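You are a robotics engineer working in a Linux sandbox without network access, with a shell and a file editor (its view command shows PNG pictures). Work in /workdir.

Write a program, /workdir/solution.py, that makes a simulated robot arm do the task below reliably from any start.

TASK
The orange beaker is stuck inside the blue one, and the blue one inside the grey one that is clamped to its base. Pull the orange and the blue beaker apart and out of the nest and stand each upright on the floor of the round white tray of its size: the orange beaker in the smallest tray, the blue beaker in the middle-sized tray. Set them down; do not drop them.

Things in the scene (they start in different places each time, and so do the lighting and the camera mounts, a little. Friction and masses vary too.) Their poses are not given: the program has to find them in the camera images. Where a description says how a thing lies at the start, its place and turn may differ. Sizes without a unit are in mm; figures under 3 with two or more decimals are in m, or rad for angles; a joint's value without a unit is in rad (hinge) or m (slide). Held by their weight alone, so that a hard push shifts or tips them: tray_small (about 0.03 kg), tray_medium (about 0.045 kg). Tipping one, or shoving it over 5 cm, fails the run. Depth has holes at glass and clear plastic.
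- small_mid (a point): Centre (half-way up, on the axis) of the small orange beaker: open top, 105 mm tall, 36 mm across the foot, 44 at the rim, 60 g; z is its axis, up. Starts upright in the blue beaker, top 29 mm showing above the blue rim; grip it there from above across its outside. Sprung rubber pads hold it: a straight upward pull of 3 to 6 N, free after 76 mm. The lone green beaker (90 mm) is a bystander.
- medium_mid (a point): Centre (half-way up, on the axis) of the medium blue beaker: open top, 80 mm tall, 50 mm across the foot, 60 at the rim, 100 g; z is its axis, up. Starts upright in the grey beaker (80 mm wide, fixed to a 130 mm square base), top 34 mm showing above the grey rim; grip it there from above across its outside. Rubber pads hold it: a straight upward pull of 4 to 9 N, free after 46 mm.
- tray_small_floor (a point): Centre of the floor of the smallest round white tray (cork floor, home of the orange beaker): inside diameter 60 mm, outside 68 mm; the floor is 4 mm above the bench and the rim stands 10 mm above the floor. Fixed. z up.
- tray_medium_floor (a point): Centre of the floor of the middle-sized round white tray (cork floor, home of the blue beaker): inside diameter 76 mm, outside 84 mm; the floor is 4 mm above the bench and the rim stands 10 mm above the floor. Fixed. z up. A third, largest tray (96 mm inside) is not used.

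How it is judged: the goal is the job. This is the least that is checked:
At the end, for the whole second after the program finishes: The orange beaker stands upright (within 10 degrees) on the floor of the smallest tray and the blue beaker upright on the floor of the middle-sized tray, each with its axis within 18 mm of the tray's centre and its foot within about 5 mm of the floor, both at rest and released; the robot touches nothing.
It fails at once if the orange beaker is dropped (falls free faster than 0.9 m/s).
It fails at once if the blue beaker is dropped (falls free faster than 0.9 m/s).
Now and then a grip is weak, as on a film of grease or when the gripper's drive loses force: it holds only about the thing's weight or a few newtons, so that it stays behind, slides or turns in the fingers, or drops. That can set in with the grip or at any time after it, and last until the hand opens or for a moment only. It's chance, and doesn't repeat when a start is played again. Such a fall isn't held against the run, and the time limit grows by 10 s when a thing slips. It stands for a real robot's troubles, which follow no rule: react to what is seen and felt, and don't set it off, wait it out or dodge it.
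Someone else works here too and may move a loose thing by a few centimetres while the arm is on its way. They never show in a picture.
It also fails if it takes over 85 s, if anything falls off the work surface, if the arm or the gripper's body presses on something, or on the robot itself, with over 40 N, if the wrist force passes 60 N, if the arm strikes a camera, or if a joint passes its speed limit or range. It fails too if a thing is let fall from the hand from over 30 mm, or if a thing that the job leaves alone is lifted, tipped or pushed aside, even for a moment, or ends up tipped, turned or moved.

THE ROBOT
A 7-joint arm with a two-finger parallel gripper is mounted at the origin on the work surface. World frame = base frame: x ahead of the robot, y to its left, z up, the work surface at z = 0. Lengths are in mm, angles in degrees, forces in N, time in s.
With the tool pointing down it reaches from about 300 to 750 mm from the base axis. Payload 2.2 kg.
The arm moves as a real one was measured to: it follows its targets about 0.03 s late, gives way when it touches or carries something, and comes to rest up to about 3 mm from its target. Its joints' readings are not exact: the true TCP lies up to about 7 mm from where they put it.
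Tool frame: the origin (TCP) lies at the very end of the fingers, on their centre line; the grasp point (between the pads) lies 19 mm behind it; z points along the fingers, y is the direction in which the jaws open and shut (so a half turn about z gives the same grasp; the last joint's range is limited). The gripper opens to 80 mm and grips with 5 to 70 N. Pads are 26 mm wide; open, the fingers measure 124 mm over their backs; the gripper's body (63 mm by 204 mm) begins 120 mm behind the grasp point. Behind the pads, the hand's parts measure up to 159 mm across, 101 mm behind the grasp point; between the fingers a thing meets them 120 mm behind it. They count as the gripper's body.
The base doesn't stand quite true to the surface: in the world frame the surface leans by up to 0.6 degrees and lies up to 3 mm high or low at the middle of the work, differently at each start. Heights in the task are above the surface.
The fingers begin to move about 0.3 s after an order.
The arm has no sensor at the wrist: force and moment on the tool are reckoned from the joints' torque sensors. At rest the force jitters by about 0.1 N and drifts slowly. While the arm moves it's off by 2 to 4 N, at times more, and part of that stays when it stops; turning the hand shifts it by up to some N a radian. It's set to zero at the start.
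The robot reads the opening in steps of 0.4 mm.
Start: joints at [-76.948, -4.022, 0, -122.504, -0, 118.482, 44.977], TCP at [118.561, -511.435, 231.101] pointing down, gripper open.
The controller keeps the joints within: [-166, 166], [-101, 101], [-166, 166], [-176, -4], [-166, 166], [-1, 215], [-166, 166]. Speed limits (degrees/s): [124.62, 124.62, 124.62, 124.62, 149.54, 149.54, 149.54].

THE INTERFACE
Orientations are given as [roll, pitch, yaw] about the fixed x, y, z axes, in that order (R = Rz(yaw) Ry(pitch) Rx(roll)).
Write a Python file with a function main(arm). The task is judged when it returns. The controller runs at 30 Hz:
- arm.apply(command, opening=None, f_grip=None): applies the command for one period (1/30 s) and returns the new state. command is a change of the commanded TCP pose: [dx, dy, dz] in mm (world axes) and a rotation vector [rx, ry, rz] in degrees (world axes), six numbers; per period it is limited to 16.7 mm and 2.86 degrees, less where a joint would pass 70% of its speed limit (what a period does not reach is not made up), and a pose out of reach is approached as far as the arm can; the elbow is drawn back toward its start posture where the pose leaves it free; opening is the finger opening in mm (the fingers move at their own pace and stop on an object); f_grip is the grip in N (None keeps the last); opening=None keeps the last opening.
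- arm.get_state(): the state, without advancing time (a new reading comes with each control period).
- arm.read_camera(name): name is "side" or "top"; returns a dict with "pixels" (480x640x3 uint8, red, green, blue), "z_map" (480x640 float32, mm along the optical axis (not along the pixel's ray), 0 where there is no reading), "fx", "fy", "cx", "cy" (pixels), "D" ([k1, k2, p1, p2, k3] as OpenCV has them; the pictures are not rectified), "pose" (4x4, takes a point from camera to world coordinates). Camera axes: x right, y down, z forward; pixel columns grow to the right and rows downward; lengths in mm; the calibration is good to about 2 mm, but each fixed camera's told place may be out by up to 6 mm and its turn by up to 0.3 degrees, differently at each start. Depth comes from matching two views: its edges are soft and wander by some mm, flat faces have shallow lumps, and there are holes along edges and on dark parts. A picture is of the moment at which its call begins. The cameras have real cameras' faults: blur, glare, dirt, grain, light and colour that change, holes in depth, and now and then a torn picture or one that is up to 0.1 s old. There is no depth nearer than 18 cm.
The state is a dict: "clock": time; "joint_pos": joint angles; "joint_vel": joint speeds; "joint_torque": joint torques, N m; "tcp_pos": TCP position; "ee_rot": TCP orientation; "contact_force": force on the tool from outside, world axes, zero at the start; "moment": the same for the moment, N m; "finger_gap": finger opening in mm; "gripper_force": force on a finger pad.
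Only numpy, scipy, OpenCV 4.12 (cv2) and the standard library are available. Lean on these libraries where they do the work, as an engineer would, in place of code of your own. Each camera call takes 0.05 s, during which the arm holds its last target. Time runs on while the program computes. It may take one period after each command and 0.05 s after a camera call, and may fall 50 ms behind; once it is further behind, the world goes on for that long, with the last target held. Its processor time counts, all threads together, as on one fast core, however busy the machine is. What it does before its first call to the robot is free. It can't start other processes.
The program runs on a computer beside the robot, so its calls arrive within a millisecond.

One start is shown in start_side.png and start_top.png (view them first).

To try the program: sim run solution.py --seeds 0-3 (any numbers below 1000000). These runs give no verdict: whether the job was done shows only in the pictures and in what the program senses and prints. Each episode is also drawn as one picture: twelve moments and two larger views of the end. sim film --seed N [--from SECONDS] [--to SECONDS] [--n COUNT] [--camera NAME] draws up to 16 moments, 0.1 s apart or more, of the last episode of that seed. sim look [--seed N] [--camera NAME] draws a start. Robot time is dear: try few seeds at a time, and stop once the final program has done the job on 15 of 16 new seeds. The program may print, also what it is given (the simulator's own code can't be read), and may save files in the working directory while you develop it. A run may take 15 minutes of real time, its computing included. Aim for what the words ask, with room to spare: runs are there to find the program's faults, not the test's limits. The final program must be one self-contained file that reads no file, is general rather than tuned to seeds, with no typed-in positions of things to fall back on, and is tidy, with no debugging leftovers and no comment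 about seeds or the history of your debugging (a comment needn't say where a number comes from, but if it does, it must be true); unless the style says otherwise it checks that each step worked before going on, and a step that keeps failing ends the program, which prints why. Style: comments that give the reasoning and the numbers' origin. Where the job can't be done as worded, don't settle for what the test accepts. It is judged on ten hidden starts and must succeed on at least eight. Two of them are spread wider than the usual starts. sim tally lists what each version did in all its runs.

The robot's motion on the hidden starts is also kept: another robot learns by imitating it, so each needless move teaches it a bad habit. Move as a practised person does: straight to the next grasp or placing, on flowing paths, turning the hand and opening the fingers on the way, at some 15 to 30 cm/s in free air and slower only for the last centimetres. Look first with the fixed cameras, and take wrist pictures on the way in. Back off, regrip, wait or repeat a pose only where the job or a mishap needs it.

View /workdir/start_side.png

View /workdir/start_top.png

```bash
cd /workdir; ls -la; sim --help; nproc; python3 -c "import cv2,scipy,numpy;print(cv2.__version__,scipy.__version__,numpy.__version__)"; python3 -c "import matplotlib"
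```

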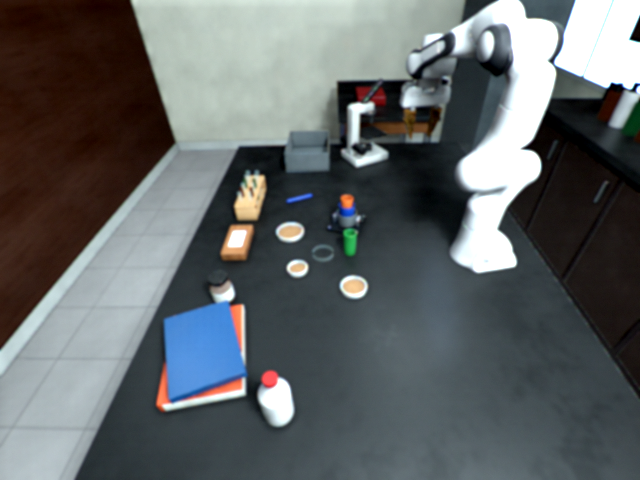

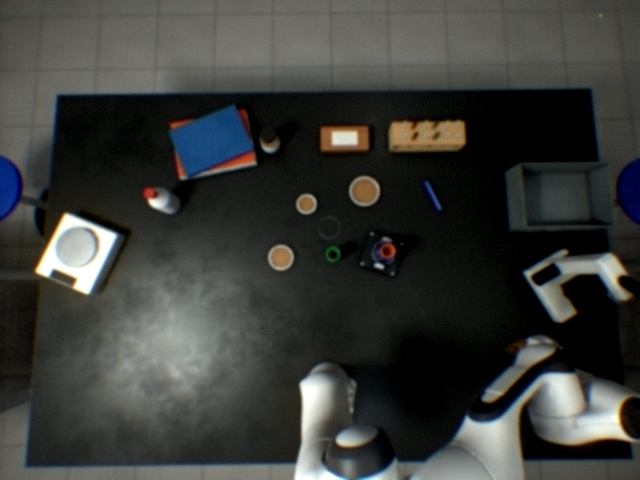

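```text
total 748
drwxr-xr-x  3 agent agent   4096 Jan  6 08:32 .
drwxr-xr-x 23 root  root    4096 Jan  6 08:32 ..
drwxr-xr-x  2 agent agent   4096 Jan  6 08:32 pics
-rw-r--r--  1 agent agent 361007 Jan  1  1970 start_side.png
-rw-r--r--  1 agent agent 385068 Jan  1  1970 start_top.png
usage: sim [-h] {run,look,film,tally} ...

positional arguments:
  {run,look,film,tally}

options:
  -h, --help            show this help message and exit
4
4.12.0 1.16.1 2.3.5
Traceback (most recent call last):
  File "<string>", line 1, in <module>
    import matplotlib
ModuleNotFoundError: No module named 'matplotlib'
```

```bash
cd /workdir; sim run --help; sim look --help; sim film --help; sim tally; ls pics
mkdir -p data dev
cat > dev/grab.py <<'E'
import numpy as np, pickle, time, os
def main(arm):
    s=arm.get_state()
    fr={'top':[], 'side':[]}
    for i in range(4):
        for n in fr: fr[n].append(arm.read_camera(n))
    k=len([f for f in os.listdir('data') if f.startswith('g')])
    pickle.dump((s,fr),open('data/g_%d.pkl'%(int(fr['top'][0]['pose'][0,3]*1000)%1000000),'wb'))
    print(s)
    for n in fr:
        print(n,{k:v for k,v in fr[n][0].items() if k not in('pixels','z_map')})
E
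```

```text
usage: sim run [-h] [--seeds SEEDS] [--film] program

positional arguments:
  program

options:
  -h, --help     show this help message and exit
  --seeds SEEDS
  --film
usage: sim look [-h] [--seed SEED] [--camera CAMERA]

options:
  -h, --help       show this help message and exit
  --seed SEED
  --camera CAMERA
usage: sim film [-h] [--seed SEED] [--from START] [--to STOP] [--n N]
                [--camera CAMERA]

options:
  -h, --help       show this help message and exit
  --seed SEED
  --from START
  --to STOP
  --n N
  --camera CAMERA
no runs yet
```

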